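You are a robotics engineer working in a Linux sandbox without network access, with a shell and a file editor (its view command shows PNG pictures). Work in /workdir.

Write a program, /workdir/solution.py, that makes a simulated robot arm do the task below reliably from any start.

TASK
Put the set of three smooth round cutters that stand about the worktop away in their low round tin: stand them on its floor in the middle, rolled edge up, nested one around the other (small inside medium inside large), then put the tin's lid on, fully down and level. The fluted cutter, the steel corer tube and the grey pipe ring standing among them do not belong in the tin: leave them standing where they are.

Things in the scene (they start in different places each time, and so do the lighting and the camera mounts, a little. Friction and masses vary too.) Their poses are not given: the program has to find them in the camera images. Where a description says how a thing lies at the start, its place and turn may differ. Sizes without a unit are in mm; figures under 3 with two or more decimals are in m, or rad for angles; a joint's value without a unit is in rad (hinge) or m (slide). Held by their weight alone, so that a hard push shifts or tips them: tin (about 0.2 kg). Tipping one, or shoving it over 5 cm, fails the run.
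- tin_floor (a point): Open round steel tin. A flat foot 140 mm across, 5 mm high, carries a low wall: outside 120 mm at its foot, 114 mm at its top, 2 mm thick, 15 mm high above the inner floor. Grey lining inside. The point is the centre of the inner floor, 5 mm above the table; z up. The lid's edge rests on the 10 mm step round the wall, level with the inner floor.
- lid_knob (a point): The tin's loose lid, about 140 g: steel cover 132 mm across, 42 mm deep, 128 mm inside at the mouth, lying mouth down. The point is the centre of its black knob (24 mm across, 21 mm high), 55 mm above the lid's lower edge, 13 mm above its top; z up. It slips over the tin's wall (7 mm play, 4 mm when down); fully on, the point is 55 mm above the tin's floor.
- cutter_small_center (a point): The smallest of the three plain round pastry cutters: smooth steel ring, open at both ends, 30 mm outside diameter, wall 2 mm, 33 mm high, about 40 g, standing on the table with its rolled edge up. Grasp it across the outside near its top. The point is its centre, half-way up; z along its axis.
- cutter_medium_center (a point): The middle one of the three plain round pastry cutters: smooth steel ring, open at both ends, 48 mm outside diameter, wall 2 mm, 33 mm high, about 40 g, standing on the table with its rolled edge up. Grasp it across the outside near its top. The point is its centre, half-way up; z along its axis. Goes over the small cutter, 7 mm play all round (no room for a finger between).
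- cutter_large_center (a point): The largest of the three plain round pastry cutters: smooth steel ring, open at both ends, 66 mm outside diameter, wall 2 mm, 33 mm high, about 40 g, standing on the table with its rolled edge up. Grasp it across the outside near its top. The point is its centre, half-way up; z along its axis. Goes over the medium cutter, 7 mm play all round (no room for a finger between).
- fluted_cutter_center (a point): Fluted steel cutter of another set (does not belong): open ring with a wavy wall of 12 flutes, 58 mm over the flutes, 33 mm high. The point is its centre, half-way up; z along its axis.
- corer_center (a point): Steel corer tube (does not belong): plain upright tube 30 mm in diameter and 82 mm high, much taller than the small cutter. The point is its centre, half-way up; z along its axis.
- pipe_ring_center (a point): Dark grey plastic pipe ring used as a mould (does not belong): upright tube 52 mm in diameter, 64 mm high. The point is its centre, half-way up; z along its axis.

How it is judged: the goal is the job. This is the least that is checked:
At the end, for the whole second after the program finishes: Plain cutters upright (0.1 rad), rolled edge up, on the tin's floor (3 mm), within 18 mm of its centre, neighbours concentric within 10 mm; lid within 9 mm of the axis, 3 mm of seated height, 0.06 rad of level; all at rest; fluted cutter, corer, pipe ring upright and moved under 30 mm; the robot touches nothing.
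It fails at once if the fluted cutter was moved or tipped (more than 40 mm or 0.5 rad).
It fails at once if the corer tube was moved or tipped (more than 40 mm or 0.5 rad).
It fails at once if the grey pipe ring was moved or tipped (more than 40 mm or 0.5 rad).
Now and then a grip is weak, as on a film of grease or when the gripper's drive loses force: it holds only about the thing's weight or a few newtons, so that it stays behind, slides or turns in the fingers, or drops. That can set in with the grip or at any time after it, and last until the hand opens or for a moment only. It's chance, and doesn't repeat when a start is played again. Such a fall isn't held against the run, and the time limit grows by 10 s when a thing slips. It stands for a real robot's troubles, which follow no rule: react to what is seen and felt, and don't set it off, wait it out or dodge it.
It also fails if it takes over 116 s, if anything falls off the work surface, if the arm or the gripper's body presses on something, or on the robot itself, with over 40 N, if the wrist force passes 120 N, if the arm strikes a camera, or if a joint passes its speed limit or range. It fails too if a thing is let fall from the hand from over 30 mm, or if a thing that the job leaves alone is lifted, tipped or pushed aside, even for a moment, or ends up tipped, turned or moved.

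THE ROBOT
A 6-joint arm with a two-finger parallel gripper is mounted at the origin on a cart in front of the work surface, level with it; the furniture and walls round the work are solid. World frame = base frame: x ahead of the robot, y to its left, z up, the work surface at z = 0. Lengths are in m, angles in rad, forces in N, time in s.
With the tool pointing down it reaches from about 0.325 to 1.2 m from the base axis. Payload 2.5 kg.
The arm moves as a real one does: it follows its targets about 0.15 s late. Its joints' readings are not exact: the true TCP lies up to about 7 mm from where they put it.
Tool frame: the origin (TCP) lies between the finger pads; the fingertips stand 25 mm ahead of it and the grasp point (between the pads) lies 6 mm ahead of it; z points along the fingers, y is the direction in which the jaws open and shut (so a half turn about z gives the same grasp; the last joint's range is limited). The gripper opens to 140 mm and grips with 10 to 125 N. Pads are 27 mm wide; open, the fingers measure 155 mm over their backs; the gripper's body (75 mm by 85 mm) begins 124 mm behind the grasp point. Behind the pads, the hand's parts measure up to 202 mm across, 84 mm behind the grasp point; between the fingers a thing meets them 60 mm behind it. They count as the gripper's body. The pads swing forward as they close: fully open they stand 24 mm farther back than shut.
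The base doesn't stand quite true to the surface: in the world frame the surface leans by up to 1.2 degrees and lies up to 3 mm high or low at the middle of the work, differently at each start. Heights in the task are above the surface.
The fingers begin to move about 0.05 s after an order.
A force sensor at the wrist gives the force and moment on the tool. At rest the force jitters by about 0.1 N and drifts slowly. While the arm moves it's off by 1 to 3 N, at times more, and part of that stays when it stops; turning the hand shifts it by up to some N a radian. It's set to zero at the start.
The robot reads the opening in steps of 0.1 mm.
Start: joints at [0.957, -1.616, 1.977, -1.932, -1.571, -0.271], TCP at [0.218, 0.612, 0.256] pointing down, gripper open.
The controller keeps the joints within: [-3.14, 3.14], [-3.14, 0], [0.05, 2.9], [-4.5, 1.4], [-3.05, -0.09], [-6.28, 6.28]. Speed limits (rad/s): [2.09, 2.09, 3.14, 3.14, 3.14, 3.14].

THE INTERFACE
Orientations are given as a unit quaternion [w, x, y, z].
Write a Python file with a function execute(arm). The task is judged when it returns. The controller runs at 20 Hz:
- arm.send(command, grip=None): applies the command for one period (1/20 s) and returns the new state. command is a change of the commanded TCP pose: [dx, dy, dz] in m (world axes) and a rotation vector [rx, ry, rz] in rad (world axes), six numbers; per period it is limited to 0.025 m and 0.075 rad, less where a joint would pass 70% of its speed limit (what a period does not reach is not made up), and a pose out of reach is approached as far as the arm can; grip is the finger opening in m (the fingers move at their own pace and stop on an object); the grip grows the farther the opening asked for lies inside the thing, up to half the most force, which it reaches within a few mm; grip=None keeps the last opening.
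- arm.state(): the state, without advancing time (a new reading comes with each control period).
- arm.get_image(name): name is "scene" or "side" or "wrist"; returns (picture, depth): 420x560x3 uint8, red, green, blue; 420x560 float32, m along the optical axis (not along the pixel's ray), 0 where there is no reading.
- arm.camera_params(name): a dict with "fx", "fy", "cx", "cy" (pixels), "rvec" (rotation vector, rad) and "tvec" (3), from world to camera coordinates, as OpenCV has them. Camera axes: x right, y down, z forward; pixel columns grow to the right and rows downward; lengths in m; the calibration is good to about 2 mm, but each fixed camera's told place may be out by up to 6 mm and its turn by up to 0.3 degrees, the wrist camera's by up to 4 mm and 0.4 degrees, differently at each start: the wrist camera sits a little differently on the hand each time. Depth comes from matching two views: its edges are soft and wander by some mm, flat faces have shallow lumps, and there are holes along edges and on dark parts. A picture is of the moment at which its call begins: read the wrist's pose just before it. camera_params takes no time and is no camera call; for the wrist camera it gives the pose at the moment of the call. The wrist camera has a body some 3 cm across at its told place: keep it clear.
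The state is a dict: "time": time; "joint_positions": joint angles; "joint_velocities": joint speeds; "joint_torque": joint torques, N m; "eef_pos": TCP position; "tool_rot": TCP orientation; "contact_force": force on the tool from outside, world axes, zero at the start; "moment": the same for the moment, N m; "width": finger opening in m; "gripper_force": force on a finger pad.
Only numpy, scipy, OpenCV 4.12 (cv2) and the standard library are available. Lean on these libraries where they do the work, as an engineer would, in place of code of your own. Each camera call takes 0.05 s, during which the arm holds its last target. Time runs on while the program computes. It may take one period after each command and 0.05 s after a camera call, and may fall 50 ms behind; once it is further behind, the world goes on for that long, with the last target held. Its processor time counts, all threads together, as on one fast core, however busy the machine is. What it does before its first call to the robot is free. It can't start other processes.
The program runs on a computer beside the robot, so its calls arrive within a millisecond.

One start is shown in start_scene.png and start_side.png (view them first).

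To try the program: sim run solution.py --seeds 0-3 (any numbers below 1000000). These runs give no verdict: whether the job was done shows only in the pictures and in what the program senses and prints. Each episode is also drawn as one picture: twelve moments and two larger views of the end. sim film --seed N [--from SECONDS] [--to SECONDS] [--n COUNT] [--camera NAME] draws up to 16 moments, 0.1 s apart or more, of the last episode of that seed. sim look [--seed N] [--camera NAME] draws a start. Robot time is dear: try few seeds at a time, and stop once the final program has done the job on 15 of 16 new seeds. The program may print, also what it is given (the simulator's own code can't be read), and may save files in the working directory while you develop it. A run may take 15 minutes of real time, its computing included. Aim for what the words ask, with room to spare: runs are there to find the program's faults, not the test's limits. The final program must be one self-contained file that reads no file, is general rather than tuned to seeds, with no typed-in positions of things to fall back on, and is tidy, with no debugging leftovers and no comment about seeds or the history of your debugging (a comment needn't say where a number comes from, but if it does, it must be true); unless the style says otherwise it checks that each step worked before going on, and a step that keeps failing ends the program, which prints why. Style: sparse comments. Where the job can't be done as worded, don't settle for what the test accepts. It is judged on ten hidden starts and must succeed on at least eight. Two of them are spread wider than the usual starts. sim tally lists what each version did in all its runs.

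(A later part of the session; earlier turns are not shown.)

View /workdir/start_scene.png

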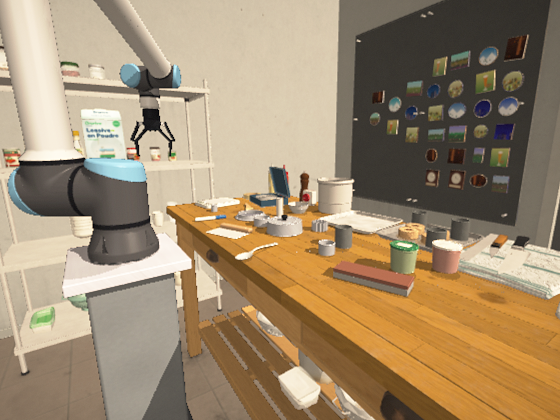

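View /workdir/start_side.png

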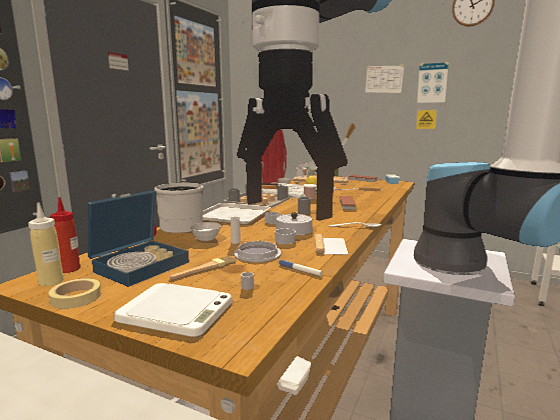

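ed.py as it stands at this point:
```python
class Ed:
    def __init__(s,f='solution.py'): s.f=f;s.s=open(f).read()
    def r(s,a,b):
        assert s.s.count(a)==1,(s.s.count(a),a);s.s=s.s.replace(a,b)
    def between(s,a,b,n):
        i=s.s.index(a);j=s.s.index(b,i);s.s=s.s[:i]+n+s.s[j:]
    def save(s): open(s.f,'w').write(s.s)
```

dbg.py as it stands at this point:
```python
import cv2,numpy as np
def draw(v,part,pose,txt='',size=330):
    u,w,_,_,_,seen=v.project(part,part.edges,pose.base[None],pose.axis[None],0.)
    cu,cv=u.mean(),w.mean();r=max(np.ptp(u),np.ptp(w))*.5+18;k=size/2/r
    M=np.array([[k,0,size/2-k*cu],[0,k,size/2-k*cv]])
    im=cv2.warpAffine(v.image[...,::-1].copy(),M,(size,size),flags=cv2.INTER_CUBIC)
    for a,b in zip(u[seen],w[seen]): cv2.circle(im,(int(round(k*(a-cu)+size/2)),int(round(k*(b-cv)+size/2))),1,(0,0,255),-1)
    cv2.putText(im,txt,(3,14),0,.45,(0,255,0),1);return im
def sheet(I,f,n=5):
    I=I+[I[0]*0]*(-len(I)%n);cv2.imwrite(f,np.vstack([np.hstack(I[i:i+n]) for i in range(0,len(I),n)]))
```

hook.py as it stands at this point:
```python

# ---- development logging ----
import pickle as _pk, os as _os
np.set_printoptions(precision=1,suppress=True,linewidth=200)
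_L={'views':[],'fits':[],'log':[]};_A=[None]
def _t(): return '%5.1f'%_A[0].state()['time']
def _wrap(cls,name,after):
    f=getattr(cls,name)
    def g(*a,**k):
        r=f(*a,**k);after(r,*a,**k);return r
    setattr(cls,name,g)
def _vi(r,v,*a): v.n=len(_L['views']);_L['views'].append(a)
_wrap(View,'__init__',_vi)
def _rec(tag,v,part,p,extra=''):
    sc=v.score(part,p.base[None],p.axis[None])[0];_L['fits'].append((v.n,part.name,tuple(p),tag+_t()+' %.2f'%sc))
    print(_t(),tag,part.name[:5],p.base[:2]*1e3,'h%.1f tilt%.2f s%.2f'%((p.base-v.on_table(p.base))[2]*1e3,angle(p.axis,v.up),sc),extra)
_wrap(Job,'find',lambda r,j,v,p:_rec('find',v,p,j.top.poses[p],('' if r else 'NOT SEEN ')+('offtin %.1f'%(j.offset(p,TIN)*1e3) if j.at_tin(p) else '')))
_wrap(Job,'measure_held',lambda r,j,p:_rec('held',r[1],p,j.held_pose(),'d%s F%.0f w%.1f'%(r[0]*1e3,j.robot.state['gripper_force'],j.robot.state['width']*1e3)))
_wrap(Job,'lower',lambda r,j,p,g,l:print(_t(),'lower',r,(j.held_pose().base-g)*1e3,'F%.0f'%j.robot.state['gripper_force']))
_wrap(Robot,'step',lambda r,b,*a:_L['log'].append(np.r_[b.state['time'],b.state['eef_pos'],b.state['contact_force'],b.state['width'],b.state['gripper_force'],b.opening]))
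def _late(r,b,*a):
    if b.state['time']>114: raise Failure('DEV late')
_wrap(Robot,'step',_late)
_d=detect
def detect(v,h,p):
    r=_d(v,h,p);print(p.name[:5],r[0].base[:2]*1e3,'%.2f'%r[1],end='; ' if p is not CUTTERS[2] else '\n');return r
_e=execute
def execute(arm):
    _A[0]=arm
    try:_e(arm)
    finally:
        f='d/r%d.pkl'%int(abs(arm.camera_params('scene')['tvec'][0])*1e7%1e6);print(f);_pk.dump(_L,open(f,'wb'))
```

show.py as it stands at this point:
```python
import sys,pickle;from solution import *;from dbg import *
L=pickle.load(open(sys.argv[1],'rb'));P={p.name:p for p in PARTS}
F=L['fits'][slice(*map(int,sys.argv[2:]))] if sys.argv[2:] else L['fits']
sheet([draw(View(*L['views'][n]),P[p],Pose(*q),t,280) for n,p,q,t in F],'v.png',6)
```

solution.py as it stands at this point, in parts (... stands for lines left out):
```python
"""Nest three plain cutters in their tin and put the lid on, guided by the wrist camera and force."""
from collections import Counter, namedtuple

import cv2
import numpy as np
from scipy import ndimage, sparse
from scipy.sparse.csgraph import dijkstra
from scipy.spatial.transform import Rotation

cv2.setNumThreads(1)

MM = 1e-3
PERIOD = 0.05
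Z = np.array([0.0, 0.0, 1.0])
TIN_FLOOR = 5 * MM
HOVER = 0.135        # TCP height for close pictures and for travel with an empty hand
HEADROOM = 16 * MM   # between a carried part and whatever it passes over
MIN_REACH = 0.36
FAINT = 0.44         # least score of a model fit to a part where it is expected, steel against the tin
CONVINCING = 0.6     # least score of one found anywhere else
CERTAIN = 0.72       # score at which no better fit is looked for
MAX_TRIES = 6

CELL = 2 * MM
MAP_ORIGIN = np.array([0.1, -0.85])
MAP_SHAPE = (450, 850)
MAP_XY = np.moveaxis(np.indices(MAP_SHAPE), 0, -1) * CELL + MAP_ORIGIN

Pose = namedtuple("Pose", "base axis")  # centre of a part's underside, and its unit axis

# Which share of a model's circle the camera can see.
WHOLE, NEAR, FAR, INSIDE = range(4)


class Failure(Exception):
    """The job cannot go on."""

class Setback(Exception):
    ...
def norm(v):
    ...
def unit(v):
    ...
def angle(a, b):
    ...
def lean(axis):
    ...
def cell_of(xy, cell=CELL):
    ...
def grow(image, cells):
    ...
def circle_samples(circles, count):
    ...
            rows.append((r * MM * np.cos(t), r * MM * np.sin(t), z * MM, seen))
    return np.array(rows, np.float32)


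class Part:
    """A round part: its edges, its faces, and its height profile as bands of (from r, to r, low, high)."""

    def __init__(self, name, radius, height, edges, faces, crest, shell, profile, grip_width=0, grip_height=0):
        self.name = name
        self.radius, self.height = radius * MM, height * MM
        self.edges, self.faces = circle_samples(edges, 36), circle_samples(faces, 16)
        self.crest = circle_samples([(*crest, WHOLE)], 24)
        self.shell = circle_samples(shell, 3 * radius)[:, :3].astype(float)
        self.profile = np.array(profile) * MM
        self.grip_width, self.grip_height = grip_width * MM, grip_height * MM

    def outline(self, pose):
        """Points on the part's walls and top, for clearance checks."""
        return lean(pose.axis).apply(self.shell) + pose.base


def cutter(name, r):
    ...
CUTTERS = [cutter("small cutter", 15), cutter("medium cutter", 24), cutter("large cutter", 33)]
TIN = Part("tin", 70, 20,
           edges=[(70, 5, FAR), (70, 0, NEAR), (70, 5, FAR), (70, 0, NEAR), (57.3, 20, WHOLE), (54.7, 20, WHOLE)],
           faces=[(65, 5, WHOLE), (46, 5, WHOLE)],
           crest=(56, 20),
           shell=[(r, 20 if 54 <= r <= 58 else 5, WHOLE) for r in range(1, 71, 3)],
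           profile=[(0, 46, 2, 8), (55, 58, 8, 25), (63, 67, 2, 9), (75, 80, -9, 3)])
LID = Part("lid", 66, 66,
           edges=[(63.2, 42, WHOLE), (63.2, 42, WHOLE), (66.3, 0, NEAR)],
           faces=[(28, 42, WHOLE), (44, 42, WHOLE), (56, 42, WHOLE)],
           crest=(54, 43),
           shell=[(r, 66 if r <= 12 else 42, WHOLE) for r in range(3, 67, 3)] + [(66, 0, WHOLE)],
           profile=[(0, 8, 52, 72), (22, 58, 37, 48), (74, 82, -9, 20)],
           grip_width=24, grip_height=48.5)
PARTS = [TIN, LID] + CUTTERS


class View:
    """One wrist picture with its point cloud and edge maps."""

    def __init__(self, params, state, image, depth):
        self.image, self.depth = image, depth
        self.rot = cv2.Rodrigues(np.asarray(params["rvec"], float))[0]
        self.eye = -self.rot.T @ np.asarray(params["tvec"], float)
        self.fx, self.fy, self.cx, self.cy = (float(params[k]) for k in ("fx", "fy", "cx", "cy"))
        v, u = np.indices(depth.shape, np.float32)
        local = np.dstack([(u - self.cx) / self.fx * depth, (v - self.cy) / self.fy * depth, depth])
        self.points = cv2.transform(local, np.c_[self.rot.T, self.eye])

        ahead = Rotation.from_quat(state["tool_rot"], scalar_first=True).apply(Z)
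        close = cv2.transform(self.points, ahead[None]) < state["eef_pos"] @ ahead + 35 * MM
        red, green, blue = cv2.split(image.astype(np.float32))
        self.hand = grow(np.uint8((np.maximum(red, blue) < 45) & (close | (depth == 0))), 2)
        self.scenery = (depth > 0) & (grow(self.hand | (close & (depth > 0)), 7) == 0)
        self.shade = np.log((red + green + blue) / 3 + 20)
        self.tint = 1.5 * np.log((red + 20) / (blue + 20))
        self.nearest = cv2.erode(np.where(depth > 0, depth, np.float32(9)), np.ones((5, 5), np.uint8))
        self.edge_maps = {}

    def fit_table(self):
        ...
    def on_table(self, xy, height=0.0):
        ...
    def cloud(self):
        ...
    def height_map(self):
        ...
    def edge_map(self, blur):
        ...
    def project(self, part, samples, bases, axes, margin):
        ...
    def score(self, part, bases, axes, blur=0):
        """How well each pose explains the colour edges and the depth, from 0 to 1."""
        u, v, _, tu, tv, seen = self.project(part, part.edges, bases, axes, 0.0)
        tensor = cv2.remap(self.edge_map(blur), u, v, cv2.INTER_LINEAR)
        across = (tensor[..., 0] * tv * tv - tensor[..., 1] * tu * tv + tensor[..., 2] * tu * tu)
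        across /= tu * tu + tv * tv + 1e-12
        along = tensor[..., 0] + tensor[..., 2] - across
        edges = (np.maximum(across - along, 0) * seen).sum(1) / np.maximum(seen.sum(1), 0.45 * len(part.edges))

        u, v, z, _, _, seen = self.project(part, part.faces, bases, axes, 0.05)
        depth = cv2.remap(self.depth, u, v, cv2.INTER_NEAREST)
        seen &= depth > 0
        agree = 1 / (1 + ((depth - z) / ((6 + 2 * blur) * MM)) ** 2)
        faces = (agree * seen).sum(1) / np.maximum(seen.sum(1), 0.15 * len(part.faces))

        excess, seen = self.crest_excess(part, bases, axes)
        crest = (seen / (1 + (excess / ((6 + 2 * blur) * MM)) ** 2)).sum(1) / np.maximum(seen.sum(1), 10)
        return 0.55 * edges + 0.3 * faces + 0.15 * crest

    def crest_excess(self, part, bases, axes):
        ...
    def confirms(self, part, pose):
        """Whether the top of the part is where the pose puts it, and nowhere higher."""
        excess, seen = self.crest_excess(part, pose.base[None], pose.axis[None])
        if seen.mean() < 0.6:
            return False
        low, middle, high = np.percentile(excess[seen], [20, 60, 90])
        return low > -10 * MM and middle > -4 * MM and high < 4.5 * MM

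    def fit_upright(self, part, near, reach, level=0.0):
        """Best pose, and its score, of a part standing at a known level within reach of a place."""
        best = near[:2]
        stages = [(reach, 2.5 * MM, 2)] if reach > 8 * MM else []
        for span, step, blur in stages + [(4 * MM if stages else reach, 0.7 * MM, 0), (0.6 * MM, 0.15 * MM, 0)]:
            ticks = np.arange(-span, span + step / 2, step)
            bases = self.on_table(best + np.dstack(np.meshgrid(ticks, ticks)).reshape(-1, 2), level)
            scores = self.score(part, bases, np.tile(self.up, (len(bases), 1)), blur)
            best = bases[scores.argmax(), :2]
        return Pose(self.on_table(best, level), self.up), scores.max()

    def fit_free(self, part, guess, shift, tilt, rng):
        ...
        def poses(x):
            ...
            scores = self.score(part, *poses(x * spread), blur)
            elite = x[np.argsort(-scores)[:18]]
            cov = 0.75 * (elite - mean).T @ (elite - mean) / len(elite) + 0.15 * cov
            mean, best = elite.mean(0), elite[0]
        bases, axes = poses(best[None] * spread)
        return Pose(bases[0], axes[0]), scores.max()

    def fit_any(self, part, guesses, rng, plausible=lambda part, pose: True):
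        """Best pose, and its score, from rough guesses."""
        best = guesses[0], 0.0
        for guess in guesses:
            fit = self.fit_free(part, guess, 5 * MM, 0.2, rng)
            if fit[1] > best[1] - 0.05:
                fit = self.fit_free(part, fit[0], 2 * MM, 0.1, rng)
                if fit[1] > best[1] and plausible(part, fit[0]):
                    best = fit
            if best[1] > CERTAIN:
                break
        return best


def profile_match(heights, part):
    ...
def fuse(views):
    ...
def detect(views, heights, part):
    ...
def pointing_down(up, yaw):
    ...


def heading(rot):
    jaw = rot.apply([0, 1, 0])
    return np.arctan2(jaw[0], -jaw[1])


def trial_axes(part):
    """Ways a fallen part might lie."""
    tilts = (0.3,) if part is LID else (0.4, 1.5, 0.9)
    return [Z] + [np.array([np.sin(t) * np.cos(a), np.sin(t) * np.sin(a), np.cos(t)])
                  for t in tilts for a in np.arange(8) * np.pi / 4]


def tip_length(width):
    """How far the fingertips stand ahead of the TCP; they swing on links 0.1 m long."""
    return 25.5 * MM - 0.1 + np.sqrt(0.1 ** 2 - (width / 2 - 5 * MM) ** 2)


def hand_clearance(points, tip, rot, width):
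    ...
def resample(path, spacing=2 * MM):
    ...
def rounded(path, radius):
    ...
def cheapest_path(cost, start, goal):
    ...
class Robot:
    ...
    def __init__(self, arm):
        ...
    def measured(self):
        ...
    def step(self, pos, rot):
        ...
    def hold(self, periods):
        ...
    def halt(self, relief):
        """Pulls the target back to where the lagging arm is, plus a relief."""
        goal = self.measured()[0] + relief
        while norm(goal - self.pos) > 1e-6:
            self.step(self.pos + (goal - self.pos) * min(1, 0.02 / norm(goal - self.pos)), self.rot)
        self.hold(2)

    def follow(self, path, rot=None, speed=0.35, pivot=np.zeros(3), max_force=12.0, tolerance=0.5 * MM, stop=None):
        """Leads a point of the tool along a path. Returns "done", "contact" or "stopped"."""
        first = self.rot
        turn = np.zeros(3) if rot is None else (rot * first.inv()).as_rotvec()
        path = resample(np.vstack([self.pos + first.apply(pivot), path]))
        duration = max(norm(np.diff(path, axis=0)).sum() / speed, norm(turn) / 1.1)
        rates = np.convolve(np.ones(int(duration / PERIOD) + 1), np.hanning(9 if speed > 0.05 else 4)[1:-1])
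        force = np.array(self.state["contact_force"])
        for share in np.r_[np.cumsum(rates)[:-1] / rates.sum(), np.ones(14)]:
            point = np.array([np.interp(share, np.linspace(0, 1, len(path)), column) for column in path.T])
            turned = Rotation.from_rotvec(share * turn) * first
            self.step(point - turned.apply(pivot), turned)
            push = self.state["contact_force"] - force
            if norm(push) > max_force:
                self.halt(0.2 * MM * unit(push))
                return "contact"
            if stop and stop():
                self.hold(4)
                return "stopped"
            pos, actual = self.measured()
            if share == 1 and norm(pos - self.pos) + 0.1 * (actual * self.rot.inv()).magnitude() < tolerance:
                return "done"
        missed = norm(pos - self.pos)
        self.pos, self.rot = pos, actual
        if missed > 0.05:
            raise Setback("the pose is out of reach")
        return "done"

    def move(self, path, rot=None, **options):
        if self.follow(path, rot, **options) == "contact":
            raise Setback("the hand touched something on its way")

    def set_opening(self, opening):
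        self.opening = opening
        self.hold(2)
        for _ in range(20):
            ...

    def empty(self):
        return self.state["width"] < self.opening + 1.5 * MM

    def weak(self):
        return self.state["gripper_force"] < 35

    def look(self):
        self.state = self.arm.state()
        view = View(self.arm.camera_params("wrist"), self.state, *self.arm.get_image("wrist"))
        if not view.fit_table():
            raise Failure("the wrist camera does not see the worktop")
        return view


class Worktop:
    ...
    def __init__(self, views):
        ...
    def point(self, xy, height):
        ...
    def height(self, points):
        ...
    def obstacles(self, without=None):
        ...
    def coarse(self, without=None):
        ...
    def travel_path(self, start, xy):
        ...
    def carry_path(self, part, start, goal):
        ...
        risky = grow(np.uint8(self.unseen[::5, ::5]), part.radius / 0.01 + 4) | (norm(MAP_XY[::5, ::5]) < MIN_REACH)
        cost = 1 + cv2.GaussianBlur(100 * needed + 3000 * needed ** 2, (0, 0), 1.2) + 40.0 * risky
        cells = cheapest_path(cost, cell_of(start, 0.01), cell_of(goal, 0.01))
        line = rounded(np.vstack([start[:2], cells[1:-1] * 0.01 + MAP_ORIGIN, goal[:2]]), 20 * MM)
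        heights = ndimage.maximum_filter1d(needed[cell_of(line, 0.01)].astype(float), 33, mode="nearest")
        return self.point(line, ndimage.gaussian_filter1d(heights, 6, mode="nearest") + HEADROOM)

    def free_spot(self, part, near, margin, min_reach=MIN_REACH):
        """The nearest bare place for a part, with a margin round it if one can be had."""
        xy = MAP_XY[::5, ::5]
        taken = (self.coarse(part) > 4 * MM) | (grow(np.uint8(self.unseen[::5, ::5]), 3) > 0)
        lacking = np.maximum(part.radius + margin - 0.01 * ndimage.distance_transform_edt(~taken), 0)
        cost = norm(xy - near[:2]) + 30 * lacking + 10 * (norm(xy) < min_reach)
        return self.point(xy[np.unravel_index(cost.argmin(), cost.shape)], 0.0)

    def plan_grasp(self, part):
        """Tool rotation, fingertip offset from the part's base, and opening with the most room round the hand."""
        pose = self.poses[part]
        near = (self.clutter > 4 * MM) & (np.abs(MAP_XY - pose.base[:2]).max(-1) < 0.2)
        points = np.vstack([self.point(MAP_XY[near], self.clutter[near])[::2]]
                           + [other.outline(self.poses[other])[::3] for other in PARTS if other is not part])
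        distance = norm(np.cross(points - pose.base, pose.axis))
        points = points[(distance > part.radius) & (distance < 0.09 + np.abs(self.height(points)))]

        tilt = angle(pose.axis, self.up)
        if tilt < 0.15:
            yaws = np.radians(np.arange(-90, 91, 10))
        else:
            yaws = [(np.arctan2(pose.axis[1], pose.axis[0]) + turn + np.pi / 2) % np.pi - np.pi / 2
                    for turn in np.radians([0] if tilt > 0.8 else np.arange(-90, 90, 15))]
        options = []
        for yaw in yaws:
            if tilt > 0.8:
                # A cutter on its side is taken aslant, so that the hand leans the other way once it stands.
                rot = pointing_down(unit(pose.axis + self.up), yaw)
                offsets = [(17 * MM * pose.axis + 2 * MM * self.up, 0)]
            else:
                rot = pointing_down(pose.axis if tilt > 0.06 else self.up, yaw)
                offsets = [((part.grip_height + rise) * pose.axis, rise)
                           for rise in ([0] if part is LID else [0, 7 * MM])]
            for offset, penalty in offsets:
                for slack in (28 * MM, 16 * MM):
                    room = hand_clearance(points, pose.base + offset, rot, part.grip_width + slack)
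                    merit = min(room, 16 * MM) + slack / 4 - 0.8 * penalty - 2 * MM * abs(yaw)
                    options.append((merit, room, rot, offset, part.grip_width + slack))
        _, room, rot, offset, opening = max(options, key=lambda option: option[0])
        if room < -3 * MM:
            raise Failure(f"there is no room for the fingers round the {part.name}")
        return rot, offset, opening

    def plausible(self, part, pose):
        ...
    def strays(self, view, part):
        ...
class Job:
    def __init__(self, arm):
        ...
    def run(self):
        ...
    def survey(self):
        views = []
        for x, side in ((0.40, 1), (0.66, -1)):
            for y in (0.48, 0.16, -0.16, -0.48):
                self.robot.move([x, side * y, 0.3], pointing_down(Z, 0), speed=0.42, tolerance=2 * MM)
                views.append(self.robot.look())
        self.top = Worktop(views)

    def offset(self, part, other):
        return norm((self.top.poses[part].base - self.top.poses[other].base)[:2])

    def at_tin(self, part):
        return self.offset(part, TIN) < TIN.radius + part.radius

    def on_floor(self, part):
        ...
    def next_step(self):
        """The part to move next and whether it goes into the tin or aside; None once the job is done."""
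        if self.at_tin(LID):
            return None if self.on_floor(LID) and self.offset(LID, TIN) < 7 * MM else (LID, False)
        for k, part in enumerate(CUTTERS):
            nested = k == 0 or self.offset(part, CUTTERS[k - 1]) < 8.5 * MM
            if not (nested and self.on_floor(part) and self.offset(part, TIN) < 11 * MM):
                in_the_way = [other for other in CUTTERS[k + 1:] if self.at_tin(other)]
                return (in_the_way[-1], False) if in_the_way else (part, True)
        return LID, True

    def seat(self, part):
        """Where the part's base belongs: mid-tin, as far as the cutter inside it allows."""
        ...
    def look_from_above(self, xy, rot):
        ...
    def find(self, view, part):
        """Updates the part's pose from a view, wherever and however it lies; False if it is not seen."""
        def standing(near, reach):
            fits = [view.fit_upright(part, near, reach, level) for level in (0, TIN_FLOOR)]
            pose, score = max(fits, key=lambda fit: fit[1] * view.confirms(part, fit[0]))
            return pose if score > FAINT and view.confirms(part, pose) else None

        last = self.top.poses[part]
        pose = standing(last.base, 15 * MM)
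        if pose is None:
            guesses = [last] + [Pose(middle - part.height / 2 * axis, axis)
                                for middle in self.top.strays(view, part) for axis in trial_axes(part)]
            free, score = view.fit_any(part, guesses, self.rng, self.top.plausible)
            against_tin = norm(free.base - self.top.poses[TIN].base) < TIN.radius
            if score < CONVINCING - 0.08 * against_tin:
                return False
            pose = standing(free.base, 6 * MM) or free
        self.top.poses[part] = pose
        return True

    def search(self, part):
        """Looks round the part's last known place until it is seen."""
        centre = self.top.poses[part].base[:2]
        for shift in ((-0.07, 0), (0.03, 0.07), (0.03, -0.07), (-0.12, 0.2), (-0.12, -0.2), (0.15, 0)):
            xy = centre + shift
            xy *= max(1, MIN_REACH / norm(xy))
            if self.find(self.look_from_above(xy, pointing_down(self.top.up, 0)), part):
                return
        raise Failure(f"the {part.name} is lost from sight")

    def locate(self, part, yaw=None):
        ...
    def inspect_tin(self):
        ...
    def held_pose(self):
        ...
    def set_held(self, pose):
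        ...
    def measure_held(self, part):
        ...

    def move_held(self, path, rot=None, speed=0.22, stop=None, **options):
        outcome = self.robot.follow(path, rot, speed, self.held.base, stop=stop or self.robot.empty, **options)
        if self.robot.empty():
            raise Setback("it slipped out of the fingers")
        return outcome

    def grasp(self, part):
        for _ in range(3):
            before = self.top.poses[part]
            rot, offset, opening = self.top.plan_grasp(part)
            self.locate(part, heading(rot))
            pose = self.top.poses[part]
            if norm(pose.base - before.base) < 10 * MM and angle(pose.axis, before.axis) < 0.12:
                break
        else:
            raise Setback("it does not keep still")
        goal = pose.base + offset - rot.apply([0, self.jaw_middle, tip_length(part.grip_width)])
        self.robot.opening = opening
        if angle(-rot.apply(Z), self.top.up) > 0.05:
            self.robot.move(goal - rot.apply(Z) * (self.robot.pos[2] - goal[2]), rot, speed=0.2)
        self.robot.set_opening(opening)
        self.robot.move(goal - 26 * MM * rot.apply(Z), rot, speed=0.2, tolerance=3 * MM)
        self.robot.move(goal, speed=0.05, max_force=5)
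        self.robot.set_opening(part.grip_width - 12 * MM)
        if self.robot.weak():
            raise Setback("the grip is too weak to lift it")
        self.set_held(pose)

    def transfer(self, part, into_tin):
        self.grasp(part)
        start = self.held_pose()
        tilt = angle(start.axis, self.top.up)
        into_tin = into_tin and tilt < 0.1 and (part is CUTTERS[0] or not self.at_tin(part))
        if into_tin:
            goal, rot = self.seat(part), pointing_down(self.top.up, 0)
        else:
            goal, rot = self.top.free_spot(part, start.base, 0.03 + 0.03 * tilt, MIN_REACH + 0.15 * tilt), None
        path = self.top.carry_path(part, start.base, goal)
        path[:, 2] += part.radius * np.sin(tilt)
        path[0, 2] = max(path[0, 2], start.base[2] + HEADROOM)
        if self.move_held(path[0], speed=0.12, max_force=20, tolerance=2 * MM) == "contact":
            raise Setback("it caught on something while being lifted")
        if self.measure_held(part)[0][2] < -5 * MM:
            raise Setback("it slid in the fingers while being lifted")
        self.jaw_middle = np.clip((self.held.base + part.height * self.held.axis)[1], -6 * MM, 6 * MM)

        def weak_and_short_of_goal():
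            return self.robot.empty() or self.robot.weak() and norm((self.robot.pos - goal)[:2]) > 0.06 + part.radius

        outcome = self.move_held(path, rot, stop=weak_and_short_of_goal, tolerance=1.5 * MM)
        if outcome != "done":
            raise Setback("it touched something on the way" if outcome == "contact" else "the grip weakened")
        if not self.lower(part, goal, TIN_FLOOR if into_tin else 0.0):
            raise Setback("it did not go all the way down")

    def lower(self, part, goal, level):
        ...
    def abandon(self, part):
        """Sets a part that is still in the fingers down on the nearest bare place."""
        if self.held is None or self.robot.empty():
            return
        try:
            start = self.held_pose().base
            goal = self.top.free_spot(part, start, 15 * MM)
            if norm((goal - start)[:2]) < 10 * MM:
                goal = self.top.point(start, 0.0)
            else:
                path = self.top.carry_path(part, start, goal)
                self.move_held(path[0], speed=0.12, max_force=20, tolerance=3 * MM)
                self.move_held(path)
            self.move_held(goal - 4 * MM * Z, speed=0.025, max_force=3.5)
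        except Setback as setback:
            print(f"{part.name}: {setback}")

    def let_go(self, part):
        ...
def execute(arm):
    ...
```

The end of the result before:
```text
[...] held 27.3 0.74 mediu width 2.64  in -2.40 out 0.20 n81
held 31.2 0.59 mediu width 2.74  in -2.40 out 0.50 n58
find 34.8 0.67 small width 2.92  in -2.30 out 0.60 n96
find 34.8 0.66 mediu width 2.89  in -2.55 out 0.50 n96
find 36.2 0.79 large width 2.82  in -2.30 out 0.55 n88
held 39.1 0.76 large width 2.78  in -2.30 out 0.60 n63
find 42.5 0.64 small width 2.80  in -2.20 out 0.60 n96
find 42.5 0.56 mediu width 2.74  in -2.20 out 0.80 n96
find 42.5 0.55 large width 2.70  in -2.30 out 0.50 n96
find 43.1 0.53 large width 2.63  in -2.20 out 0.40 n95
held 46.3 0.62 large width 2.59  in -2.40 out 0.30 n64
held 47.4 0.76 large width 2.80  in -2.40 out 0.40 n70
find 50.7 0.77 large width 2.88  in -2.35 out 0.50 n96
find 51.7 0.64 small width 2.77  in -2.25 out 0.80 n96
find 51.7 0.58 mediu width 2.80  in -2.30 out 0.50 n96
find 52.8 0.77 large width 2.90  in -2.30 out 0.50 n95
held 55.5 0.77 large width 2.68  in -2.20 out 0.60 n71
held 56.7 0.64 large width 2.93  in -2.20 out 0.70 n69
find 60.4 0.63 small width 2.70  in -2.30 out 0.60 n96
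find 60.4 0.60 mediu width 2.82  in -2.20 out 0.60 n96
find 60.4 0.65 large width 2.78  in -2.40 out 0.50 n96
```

```bash
cd /workdir; python3 - <<'E'
from ed import *
e=Ed()
e.r("    def fit_upright(",'''    def rolled_end(self, part, pose):
        """For a cutter on its side: positive if the light band of the rolled edge is at the end its axis points to."""
        def band(heights):
            rows = []
            for z in heights:
                samples = circle_samples([(part.radius / MM, z, NEAR)], 96)
                u, v, _, _, _, seen = self.project(part, samples, pose.base[None], pose.axis[None], 0.3)
                rows.append(np.where(seen, cv2.remap(self.shade, u, v, cv2.INTER_CUBIC), np.nan)[0])
            shade = np.array(rows)
            shade = shade[:, ~np.isnan(shade).any(0)]
            peaks = (shade[4:-4] - np.maximum(shade[:-8], shade[8:])).max(0)
            return np.median(peaks) if peaks.size else 0.0

        from_end = np.arange(-3, 6.1, 0.5)
        return band(part.height / MM - from_end) - band(from_end)

    def fit_upright(''')
e.r('''            pose = standing(free.base, 6 * MM) or free
''','''            pose = standing(free.base, 6 * MM) or free
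        if part is not LID and angle(pose.axis, view.up) > 1.1:
            if view.rolled_end(part, pose) + 0.004 * (pose.axis @ last.axis) < 0:
                pose = Pose(pose.base + part.height * pose.axis, -pose.axis)
''')
e.between("    def follow(","    def move(",'''    def follow(self, path, rot=None, speed=0.35, pivot=np.zeros(3), max_force=12.0, tolerance=0.5 * MM,
               stop=None, retries=2):
        """Leads a point of the tool along a path. Returns "done", "contact" or "stopped"."""
        first = self.rot
        turn = np.zeros(3) if rot is None else (rot * first.inv()).as_rotvec()
        path = resample(np.vstack([self.pos + first.apply(pivot), path]))
        duration = max(norm(np.diff(path, axis=0)).sum() / speed, norm(turn) / 1.1)
        rates = np.convolve(np.ones(int(duration / PERIOD) + 1), np.hanning(9 if speed > 0.05 else 4)[1:-1])
        force = np.array(self.state["contact_force"])
        for share in np.r_[np.cumsum(rates)[:-1] / rates.sum(), np.ones(14)]:
            point = np.array([np.interp(share, np.linspace(0, 1, len(path)), column) for column in path.T])
            turned = Rotation.from_rotvec(share * turn) * first
            self.step(point - turned.apply(pivot), turned)
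            push = self.state["contact_force"] - force
            if norm(push) > max_force:
                self.halt(0.2 * MM * unit(push))
                return "contact"
            if stop and stop():
                self.halt((self.pos - self.measured()[0]) / 2)
                return "stopped"
            pos, actual = self.measured()
            missed = norm(pos - self.pos) + 0.1 * (actual * self.rot.inv()).magnitude()
            if share == 1 and missed < tolerance:
                return "done"
        # The controller drops whatever a period cannot reach, so go on from where the arm really is.
        self.pos, self.rot = pos, actual
        if not retries:
            raise Setback("the arm does not reach its target")
        return self.follow(path[-1], turned, speed / 2, pivot, max_force, tolerance, stop, retries - 1)

''')
e.between("            nested = k == 0","        return LID, True",'''            in_the_way = [other for other in CUTTERS[k + 1:] if self.at_tin(other)]
            nested = k == 0 or self.offset(part, CUTTERS[k - 1]) < 8.5 * MM
            central = self.offset(part, TIN) < (13 if k or in_the_way else 7) * MM
            if not (nested and central and self.on_floor(part)):
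                return (in_the_way[-1], False) if in_the_way else (part, True)
''')
e.r("(part is CUTTERS[0] or not self.at_tin(part))","(self.on_floor(part) or not self.at_tin(part))")
e.r("goal - 4 * MM * Z, speed=0.025","goal - 6 * MM * Z, speed=0.025")
e.between("        views = []\n        for x, side","    def offset",'''        """Maps the worktop from above, farther out as well if a part is missing."""
        def pictures(places):
            for x, y in places:
                self.robot.move([x, y, 0.3], pointing_down(Z, 0), speed=0.42, tolerance=2 * MM)
                yield self.robot.look()

        row = (0.48, 0.16, -0.16, -0.48)
        views = list(pictures([(0.4, y) for y in row] + [(0.66, -y) for y in row]))
        try:
            self.top = Worktop(views)
        except Failure:
            views += pictures([(0.8, y) for y in row] + [(0.5, y) for y in (-0.68, -0.32, 0, 0.32, 0.62)])
            self.top = Worktop(views)

''')
e.save()
h=Ed('hook.py');h.r("_pk.dump(_L,open(f,'wb'))","_L['views']=[(a,b,c,np.uint16(np.clip(d,0,6)*1e4)) for a,b,c,d in _L['views'][:54]];_L['fits']=[x for x in _L['fits'] if x[0]<54];_pk.dump(_L,open(f,'wb'))");h.save()
E
cat >> dbg.py <<'E'
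def load(f):
    import pickle
    L=pickle.load(open(f,'rb'));L['views']=[(a,b,c,np.float32(d*1e-4) if d.dtype==np.uint16 else d) for a,b,c,d in L['views']];return L
E
sed -i "s/L=pickle.load(open(sys.argv\[1\],'rb'))/L=load(sys.argv[1])/" show.py
cat > t6.py <<'E'
import sys,solution;from solution import *;from dbg import *
for f in sys.argv[1:]:
    L=load(f);P={p.name:p for p in PARTS}
    for n,p,q,t in L['fits']:
        if q[1][2]<.5: print(t,p,np.round(q[1],2),'%.3f'%View(*L['views'][n]).rolled_end(P[p],Pose(*q)))
    V=[View(*x) for x in L['views'][:8]];[v.fit_table() for v in V];s,h=fuse(V)
    for p in PARTS:
        q,sc=detect(V,s,p);s2=s.copy();s2[norm(MAP_XY-q.base[:2])<p.radius+.012]=0;q2,sc2=detect(V,s2,p)
        print(p.name[:5],'%.2f / %.2f'%(sc,sc2),np.round(q2.base[:2],2),end=' ; ')
    print()
E
python3 t6.py d/flip.pkl d/r752733.pkl
cat > lay.py <<'E'

# ---- development: lay the cutters on their sides first, with a known direction ----
_true={};_sv=Job.survey
def _s2(j):
    _sv(j);b=j.robot
    for part,az in zip(CUTTERS,(1.3,-1.9,2.2)):
        d=np.array([np.cos(az),np.sin(az),0]);yaw=(az+np.pi/2)%np.pi-np.pi/2
        j.top.plan_grasp=lambda p:(pointing_down(unit(Z+d),yaw),17*MM*Z+2*MM*d,p.grip_width+.02)
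        j.grasp(part);del j.top.plan_grasp
        st=j.held_pose().base;g=j.top.free_spot(part,st,.06,.56)
        j.move_held([st+.13*Z]);j.move_held([g+.13*Z],Rotation.align_vectors(-d,Z)[0]*b.rot)
        j.move_held(g+(part.radius+.01)*Z);j.move_held(g+(part.radius-.006)*Z,speed=.015,max_force=3)
        j.let_go(part);_true[part]=-d
        q=j.top.poses[part];j.top.poses[part]=Pose(j.top.point(q.base+.016*q.axis,np.float64(0)),Z)
        j.locate(part,0)
Job.survey=_s2
_wrap(View,'rolled_end',lambda r,v,p,q:print('   END',p.name[:5],'evidence for truth %.3f'%(r*np.sign(q.axis@_true[p]))))
E
cat solution.py hook.py lay.py > devl.py; sim run devl.py --seeds 3-4
```

```text
find 32.3 0.53 medium cutter [0.21 0.98 0.02] -0.016
find 34.6 0.56 medium cutter [-0.18 -0.94  0.28] 0.020
find 36.0 0.54 medium cutter [0.18 0.98 0.02] -0.022
find 37.6 0.56 medium cutter [0.17 0.99 0.02] -0.024
held 41.8 0.71 medium cutter [ 0.18  0.98 -0.01] 0.026
held 42.9 0.73 medium cutter [ 0.18  0.98 -0.01] -0.023
tin 0.76 / 0.15 [ 0.74 -0.11] ; lid 0.88 / 0.03 [ 0.21 -0.02] ; small 0.65 / 0.29 [0.67 0.01] ; mediu 0.74 / 0.36 [ 0.43 -0.01] ; large 0.74 / 0.19 [ 0.72 -0.09] ; 
tin 0.73 / 0.15 [ 0.74 -0.11] ; lid 0.84 / 0.04 [0.2  0.08] ; small 0.62 / 0.30 [0.53 0.39] ; mediu 0.78 / 0.32 [0.64 0.11] ; large 0.78 / 0.19 [0.63 0.12] ; 
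seed 3: ran (107.52 s, 16.42 s of it while the program computed)
  peaks (forces smoothed over 0.04 s; joint_speed as a share of its limit): {'wrist_N': 20.8, 'joint_speed': 0.67}
  printed:
    tin [393.6 310.3] 0.71; lid [ 606.9 -240.9] 0.83; small [471.4 -84.9] 0.70; mediu [605.  -1.] 0.68; large [ 489.7 -458.8] 0.81
     13.9 find small [467.4 -85.3] h0.0 tilt0.00 s0.74 
       END small evidence for truth 0.027
     26.4 find small [ 562.5 -100.7] h13.6 tilt1.55 s0.39 
     28.2 find mediu [606.7  -1.9] h0.0 tilt0.00 s0.74 
       END mediu evidence for truth 0.014
     39.6 find mediu [615.5  -0.1] h23.1 tilt1.55 s0.67 
     41.7 find large [ 487.4 -458.3] h0.0 tilt0.00 s0.76 
       END large evidence for truth 0.018
     54.0 find large [ 579.3 -416.1] h31.7 tilt1.56 s0.71 
       END small evidence for truth 0.013
     59.6 find small [ 573.9 -124.9] h13.8 tilt1.57 s0.67 
       END small evidence for truth 0.025
     62.1 find small [ 560.4 -105. ] h12.4 tilt1.44 s0.72 
       END small evidence for truth -0.021
     64.9 find small [ 553.6 -134.7] h13.5 tilt1.53 s0.67 
    small cutter: it does not keep still
       END small evidence for truth 0.024
     67.0 find small [ 561.2 -102.8] h15.8 tilt1.65 s0.41 
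       END small evidence for truth 0.017
     68.2 find small [ 573.8 -124.4] h13.6 tilt1.57 s0.66 
       END small evidence for truth 0.024
     70.5 find small [ 562.3 -101.6] h15.9 tilt1.64 s0.42 
       END small evidence for truth 0.018
     73.3 find small [ 573.5 -124.8] h16.5 tilt1.68 s0.55 
    small cutter: it does not keep still
       END small evidence for truth -0.011
     75.8 find small [ 573.3 -125. ] h13.7 tilt1.52 s0.67 
       END small evidence for truth 0.022
     78.1 find small [ 563.1 -101.6] h15.8 tilt1.65 s0.42 
       END small evidence for truth 0.016
     80.9 find small [ 573.2 -124.9] h16.7 tilt1.68 s0.52 
       END small evidence for truth 0.024
     83.2 find small [ 562.8 -101.5] h16.0 tilt1.64 s0.43 
    small cutter: it does not keep still
       END small evidence for truth -0.001
     84.9 find small [ 563.5 -101.4] h14.0 tilt1.58 s0.40 
       END small evidence for truth -0.018
     88.2 find small [ 573.4 -124.7] h16.0 tilt1.68 s0.53 
       END small evidence for truth 0.026
     90.7 find small [ 563.2 -101.9] h15.2 tilt1.59 s0.43 
       END small evidence for truth -0.031
     93.6 find small [ 553.7 -135. ] h12.6 tilt1.50 s0.66 
    small cutter: it does not keep still
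       END small evidence for truth 0.015
     95.8 find small [ 573.3 -123.7] h15.2 tilt1.56 s0.67 
       END small evidence for truth 0.023
     98.0 find small [ 562.6 -101.2] h15.8 tilt1.64 s0.42 
       END small evidence for truth -0.022
    100.9 find small [ 553.5 -134.8] h13.0 tilt1.52 s0.67 
       END small evidence for truth 0.023
    102.5 find small [ 561.6 -102.8] h15.3 tilt1.63 s0.40 
    small cutter: it does not keep still
       END small evidence for truth -0.016
    104.7 find small [ 553.4 -134.4] h12.7 tilt1.51 s0.66 
       END small evidence for truth 0.025
    106.2 find small [ 561.6 -102.9] h15.2 tilt1.65 s0.37 
    Stopped: there is no room for the fingers round the small cutter.
    d/r564825.pkl
seed 4: ran (30.33 s, 1.13 s of it while the program computed)
  peaks (forces smoothed over 0.04 s; joint_speed as a share of its limit): {'wrist_N': 80.53, 'joint_speed': 0.51}
  printed:
    tin [543.2  65.4] 0.70; lid [ 554.8 -114.2] 0.84; small [412.5 301.9] 0.74; mediu [715.8  39.1] 0.76; large [ 620. -329.] 0.68
     13.2 find small [415.3 300. ] h0.0 tilt0.00 s0.79 
       END small evidence for truth 0.000
     25.1 find small [450.3 344. ] h14.4 tilt1.56 s0.42 
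     26.9 find mediu [712.6  39.6] h0.0 tilt0.00 s0.80 
    Stopped: the hand touched something on its way.
    d/r705242.pkl
seed 3 drawn, picture: /workdir/pics/film_15_3.png
seed 4 drawn, picture: /workdir/pics/film_15_4.png
2 run
```

```bash
cd /workdir; python3 show.py d/r564825.pkl 0 24; sim film --seed 4 --from 28 --to 30 --n 4 --camera side
```

View /workdir/v.png

```text
picture: /workdir/pics/part_0_4.png
```

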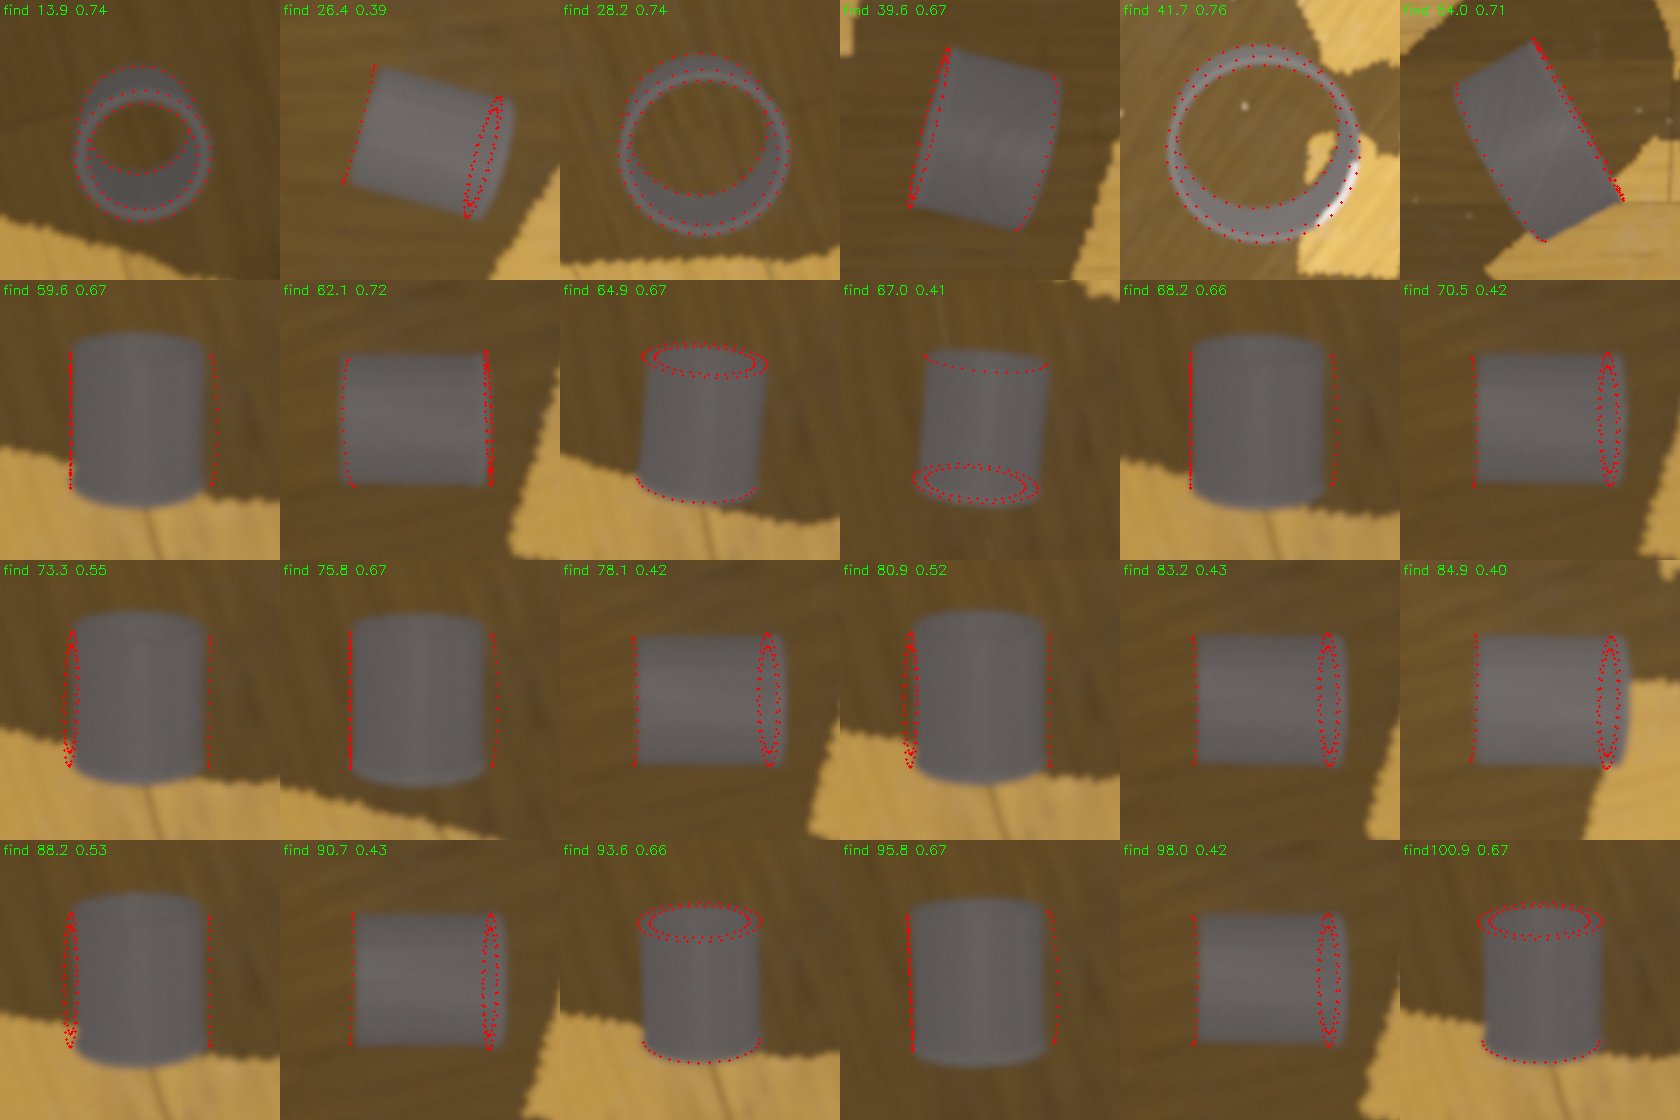

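```bash
cd /workdir; python3 - <<'E'
from ed import *
e=Ed()
e.r("grip_width=0, grip_height=0):","grip_width=0, grip_height=0):")
e.r("    def outline(self, pose):",'''    def on_side(self):
        """The model of a toppled cutter, of which only the outer wall shows."""
        model, r = copy(self), self.radius / MM
        model.edges = circle_samples([(r, 0, NEAR), (r, self.height / MM, NEAR)], 48)
        model.faces = circle_samples([(r, z, NEAR) for z in (5, 11, 17, 22, 28)], 24)
        model.crest = circle_samples([(r, 16, NEAR)], 24)
        model.depth_tolerance = 1.5 * MM
        return model

    def outline(self, pose):''')
e.r("grip_width * MM, grip_height * MM\n","grip_width * MM, grip_height * MM\n        self.depth_tolerance = 6 * MM\n")
e.r("namedtuple\n\n","namedtuple\nfrom copy import copy\n\n")
e.r("((depth - z) / ((6 + 2 * blur) * MM))","((depth - z) / (part.depth_tolerance + 2 * MM * blur))")
e.r("MAX_TRIES = 6\n","TOPPLED = 0.9        # tilt from which a cutter counts as lying on its side\nMAX_TRIES = 6\n")
e.s=e.s.replace("tilt > 0.8","tilt > TOPPLED")
e.between("def trial_axes","def tip_length",'''def trial_poses(part, middles, tilts, turns):
    """Ways a fallen part might lie."""
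    axes = [np.array([np.sin(t) * np.cos(a), np.sin(t) * np.sin(a), np.cos(t)])
            for t in tilts for a in np.radians(turns if t else [0])]
    return [Pose(middle - part.height / 2 * axis, axis) for middle in middles for axis in axes]


''')
e.r("plausible=lambda part, pose: True","plausible=lambda pose: True")
e.r("plausible(part, fit[0])","plausible(fit[0])")
e.r("    def outline(self, pose):",'''    def reversed(self, pose):
        return Pose(pose.base + self.height * pose.axis, -pose.axis)

    def outline(self, pose):''')
e.between("            guesses = [last] + [Pose(middle","            against_tin","            free, score = self.fit_fallen(view, part)\n")
e.between("        if part is not LID and angle(pose.axis, view.up) > 1.1","        self.top.poses[part] = pose\n        return True","")
e.r("    def search(self, part):",'''    def fit_fallen(self, view, part):
        last, middles = self.top.poses[part], self.top.strays(view, part)
        guesses = trial_poses(part, middles, (0, 0.3) if part is LID else (0, 0.4, 0.8), range(0, 360, 60))
        leaning = view.fit_any(part, [last] + guesses, self.rng,
                               lambda pose: angle(pose.axis, Z) < 1.15 and self.top.plausible(part, pose))
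        if part is LID or leaning[1] > CERTAIN:
            return leaning
        guesses = trial_poses(part, [m - 0.4 * part.radius * Z for m in middles], [np.pi / 2], range(0, 180, 30))
        pose, score = view.fit_any(part.on_side(), [last] + guesses, self.rng,
                                   lambda pose: abs(pose.axis[2]) < 0.55 and self.top.plausible(part, pose))
        if pose.axis @ last.axis < 0:
            pose = part.reversed(pose)
        return max(leaning, (pose, score), key=lambda fit: fit[1])

    def find_rolled_end(self, part):
        """Points a toppled cutter's axis at its rolled edge, from pictures taken straight above it."""
        evidence = 0.0
        for yaw in (0, 1.2, -1.2):
            pose, rot = self.top.poses[part], pointing_down(self.top.up, yaw)
            xy = (pose.base + part.height / 2 * pose.axis - rot.apply(self.robot.camera_offset()))[:2]
            view = self.look_from_above(xy * max(1, MIN_REACH / norm(xy)), rot)
            if self.find(view, part):
                evidence += view.rolled_end(part, self.top.poses[part])
            if abs(evidence) > 0.012:
                break
        if abs(evidence) < 0.004:
            raise Failure(f"the {part.name} has toppled and its rolled edge cannot be made out")
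        if evidence < 0:
            self.top.poses[part] = part.reversed(self.top.poses[part])

    def search(self, part):''')
e.r("    def look(self):",'''    def camera_offset(self):
        pos, rot = self.measured()
        return rot.inv().apply(camera_pose(self.arm.camera_params("wrist"))[1] - pos)

    def look(self):''')
e.between("        self.rot = cv2.Rodrigues","        self.fx, self.fy","        self.rot, self.eye = camera_pose(params)\n")
e.r("class View:",'''def camera_pose(params):
    """The rotation from world to camera axes, and the camera's place."""
    rot = cv2.Rodrigues(np.asarray(params["rvec"], float))[0]
    return rot, -rot.T @ np.asarray(params["tvec"], float)


class View:''')
e.r("    def grasp(self, part):\n","    def grasp(self, part):\n        if angle(self.top.poses[part].axis, Z) > 1.15:\n            self.find_rolled_end(part)\n")
e.between("    def free_spot(","    def plan_grasp",'''    def free_spot(self, part, near, margin, hand_rots=()):
        """The nearest bare place for a part, with a margin if one can be had, where the hand may lean as given."""
        xy = MAP_XY[::5, ::5]
        taken = (self.coarse(part) > 4 * MM) | (grow(np.uint8(self.unseen[::5, ::5]), 3) > 0)
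        lacking = np.maximum(part.radius + margin - 0.01 * ndimage.distance_transform_edt(~taken), 0)
        cost = norm(xy - near[:2]) + 30 * lacking + 10 * (norm(xy) < MIN_REACH)
        for rot in hand_rots:
            cost += 10 * (norm(xy - HAND_LENGTH * rot.apply(Z)[:2]) < MIN_REACH)
        spots = self.point(xy.reshape(-1, 2)[np.argsort(cost, axis=None)[:900:6]], 0.0)
        heights = self.coarse(part)
        tall = self.point(xy[heights > 0.02], heights[heights > 0.02])
        roomy = (spot for spot in spots
                 if all(hand_clearance(tall, spot + part.grip_height * Z, rot, part.grip_width + 0.02) > 15 * MM
                        for rot in hand_rots))
        return next(roomy, spots[0])

''')
e.r("MIN_REACH = 0.36\n","MIN_REACH = 0.36\nHAND_LENGTH = 0.35   # roughly, from the fingertips back to the wrist\n")
e.r("            goal, rot = self.top.free_spot(part, start.base, 0.03 + 0.03 * tilt, MIN_REACH + 0.15 * tilt), None\n",'''            rot = self.robot.rot
            righted = Rotation.align_vectors(self.top.up, start.axis)[0] * rot
            goal = self.top.free_spot(part, start.base, 0.03 + 0.015 * tilt, (rot, righted))
''')
e.r("path[:, 2] += part.radius * np.sin(tilt)","path[:, 2] += (part.radius + 15 * MM) * np.sin(tilt)")
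e.r('''near = (self.clutter > 4 * MM) & (np.abs(MAP_XY - pose.base[:2]).max(-1) < 0.2)''','''near = (self.clutter > 4 * MM) & (np.abs(MAP_XY - pose.base[:2]).max(-1) < 0.2 + 0.1 * tilt)''')
e.r('''        distance = norm(np.cross(points - pose.base, pose.axis))
        points = points[(distance > part.radius) & (distance < 0.09 + np.abs(self.height(points)))]

        tilt = angle(pose.axis, self.up)
''','''        distance = norm((points - pose.base - part.height / 2 * pose.axis)[:, :2])
        points = points[(distance > part.radius) & (distance < 0.09 + (1 + tilt) * np.abs(self.height(points)))]

''')
e.r('''round the hand."""
        pose = self.poses[part]
''','''round the hand."""
        pose = self.poses[part]
        tilt = angle(pose.axis, self.up)
''')
e.save()
E
cat > t7.py <<'E'
import sys,time;from solution import *;from dbg import *
P={p.name:p for p in PARTS};I=[]
for f in sys.argv[1:]:
    L=load(f);V=[View(*x) for x in L['views'][:8]];[v.fit_table() for v in V]
    j=Job.__new__(Job);j.top=Worktop(V);j.rng=np.random.default_rng(0)
    for n,p,q,t in L['fits']:
        p=P[p];q=Pose(*q)
        if q.axis[2]<.5 and t[0]=='f':
            az=(1.3,-1.9,2.2)[CUTTERS.index(p)] if 'flip' not in f else 1.39;tr=-np.array([np.cos(az),np.sin(az),0])
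            v=View(*L['views'][n]);v.fit_table();j.top.poses[p]=Pose(q.base+[.02,0,0],Z);t0=time.process_time();ok=j.find(v,p);q=j.top.poses[p]
            print(t,p.name[:5],ok,'dot %.2f s %.2f view %.2f ev %.3f t%.2f'%(q.axis@tr,v.score(p.on_side(),q.base[None],q.axis[None])[0],unit(v.eye-q.base-.016*q.axis)@tr,v.rolled_end(p,q)*np.sign(q.axis@tr),time.process_time()-t0))
            I.append(draw(v,p.on_side(),q,t,280))
        j.top.poses[p]=q
sheet(I[:7]+I[-5:],'v.png',6)
E
OMP_NUM_THREADS=1 python3 t7.py d/r564825.pkl d/r705242.pkl d/flip.pkl
```

View /workdir/v.png

```text
find 26.4 0.39 small True dot 1.00 s 0.62 view -0.11 ev 0.024 t0.91
find 39.6 0.67 mediu True dot -0.99 s 0.61 view 0.12 ev 0.017 t0.84
find 54.0 0.71 large True dot -0.99 s 0.72 view 0.10 ev 0.017 t0.85
find 59.6 0.67 small False dot 0.00 s 0.03 view -0.28 ev 0.000 t1.09
find 62.1 0.72 small True dot 1.00 s 0.68 view -0.04 ev 0.026 t0.89
find 64.9 0.67 small False dot 0.00 s 0.11 view -0.31 ev -0.000 t1.13
find 67.0 0.41 small False dot 0.00 s 0.07 view -0.12 ev 0.000 t1.00
find 68.2 0.66 small False dot 0.00 s 0.02 view -0.27 ev 0.000 t0.90
find 70.5 0.42 small True dot 1.00 s 0.68 view -0.04 ev 0.022 t1.06
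find 73.3 0.55 small False dot 0.00 s 0.03 view -0.28 ev 0.000 t0.82
find 75.8 0.67 small False dot 0.00 s 0.03 view -0.23 ev 0.000 t1.16
find 78.1 0.42 small True dot 1.00 s 0.69 view -0.03 ev 0.021 t0.99
find 80.9 0.52 small False dot 0.00 s 0.03 view -0.28 ev 0.000 t1.17
find 83.2 0.43 small True dot -1.00 s 0.73 view -0.04 ev 0.025 t1.09
find 84.9 0.40 small True dot 1.00 s 0.67 view -0.10 ev -0.004 t1.19
find 88.2 0.53 small False dot 0.00 s 0.04 view -0.29 ev 0.000 t1.16
find 90.7 0.43 small True dot 1.00 s 0.70 view -0.03 ev 0.023 t0.92
find 93.6 0.66 small False dot 0.00 s 0.09 view -0.33 ev -0.000 t0.93
find 95.8 0.67 small False dot 0.00 s 0.03 view -0.18 ev 0.000 t1.03
find 98.0 0.42 small True dot 1.00 s 0.69 view -0.04 ev 0.022 t1.10
find100.9 0.67 small False dot 0.00 s 0.10 view -0.33 ev 0.000 t0.91
find102.5 0.40 small False dot 0.00 s 0.08 view -0.12 ev 0.000 t0.86
find104.7 0.66 small False dot 0.00 s 0.10 view -0.32 ev -0.000 t0.95
find106.2 0.37 small False dot 0.00 s 0.07 view -0.13 ev 0.000 t0.83
find 25.1 0.42 small True dot 0.99 s 0.63 view -0.14 ev -0.003 t0.94
find 32.3 0.53 mediu False dot 0.00 s 0.07 view -0.25 ev 0.000 t0.93
find 34.6 0.56 mediu True dot 1.00 s 0.52 view -0.21 ev -0.087 t0.93
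find 36.0 0.54 mediu True dot 1.00 s 0.52 view -0.27 ev 0.021 t0.87
find 37.6 0.56 mediu True dot 1.00 s 0.53 view -0.19 ev 0.025 t0.84
```

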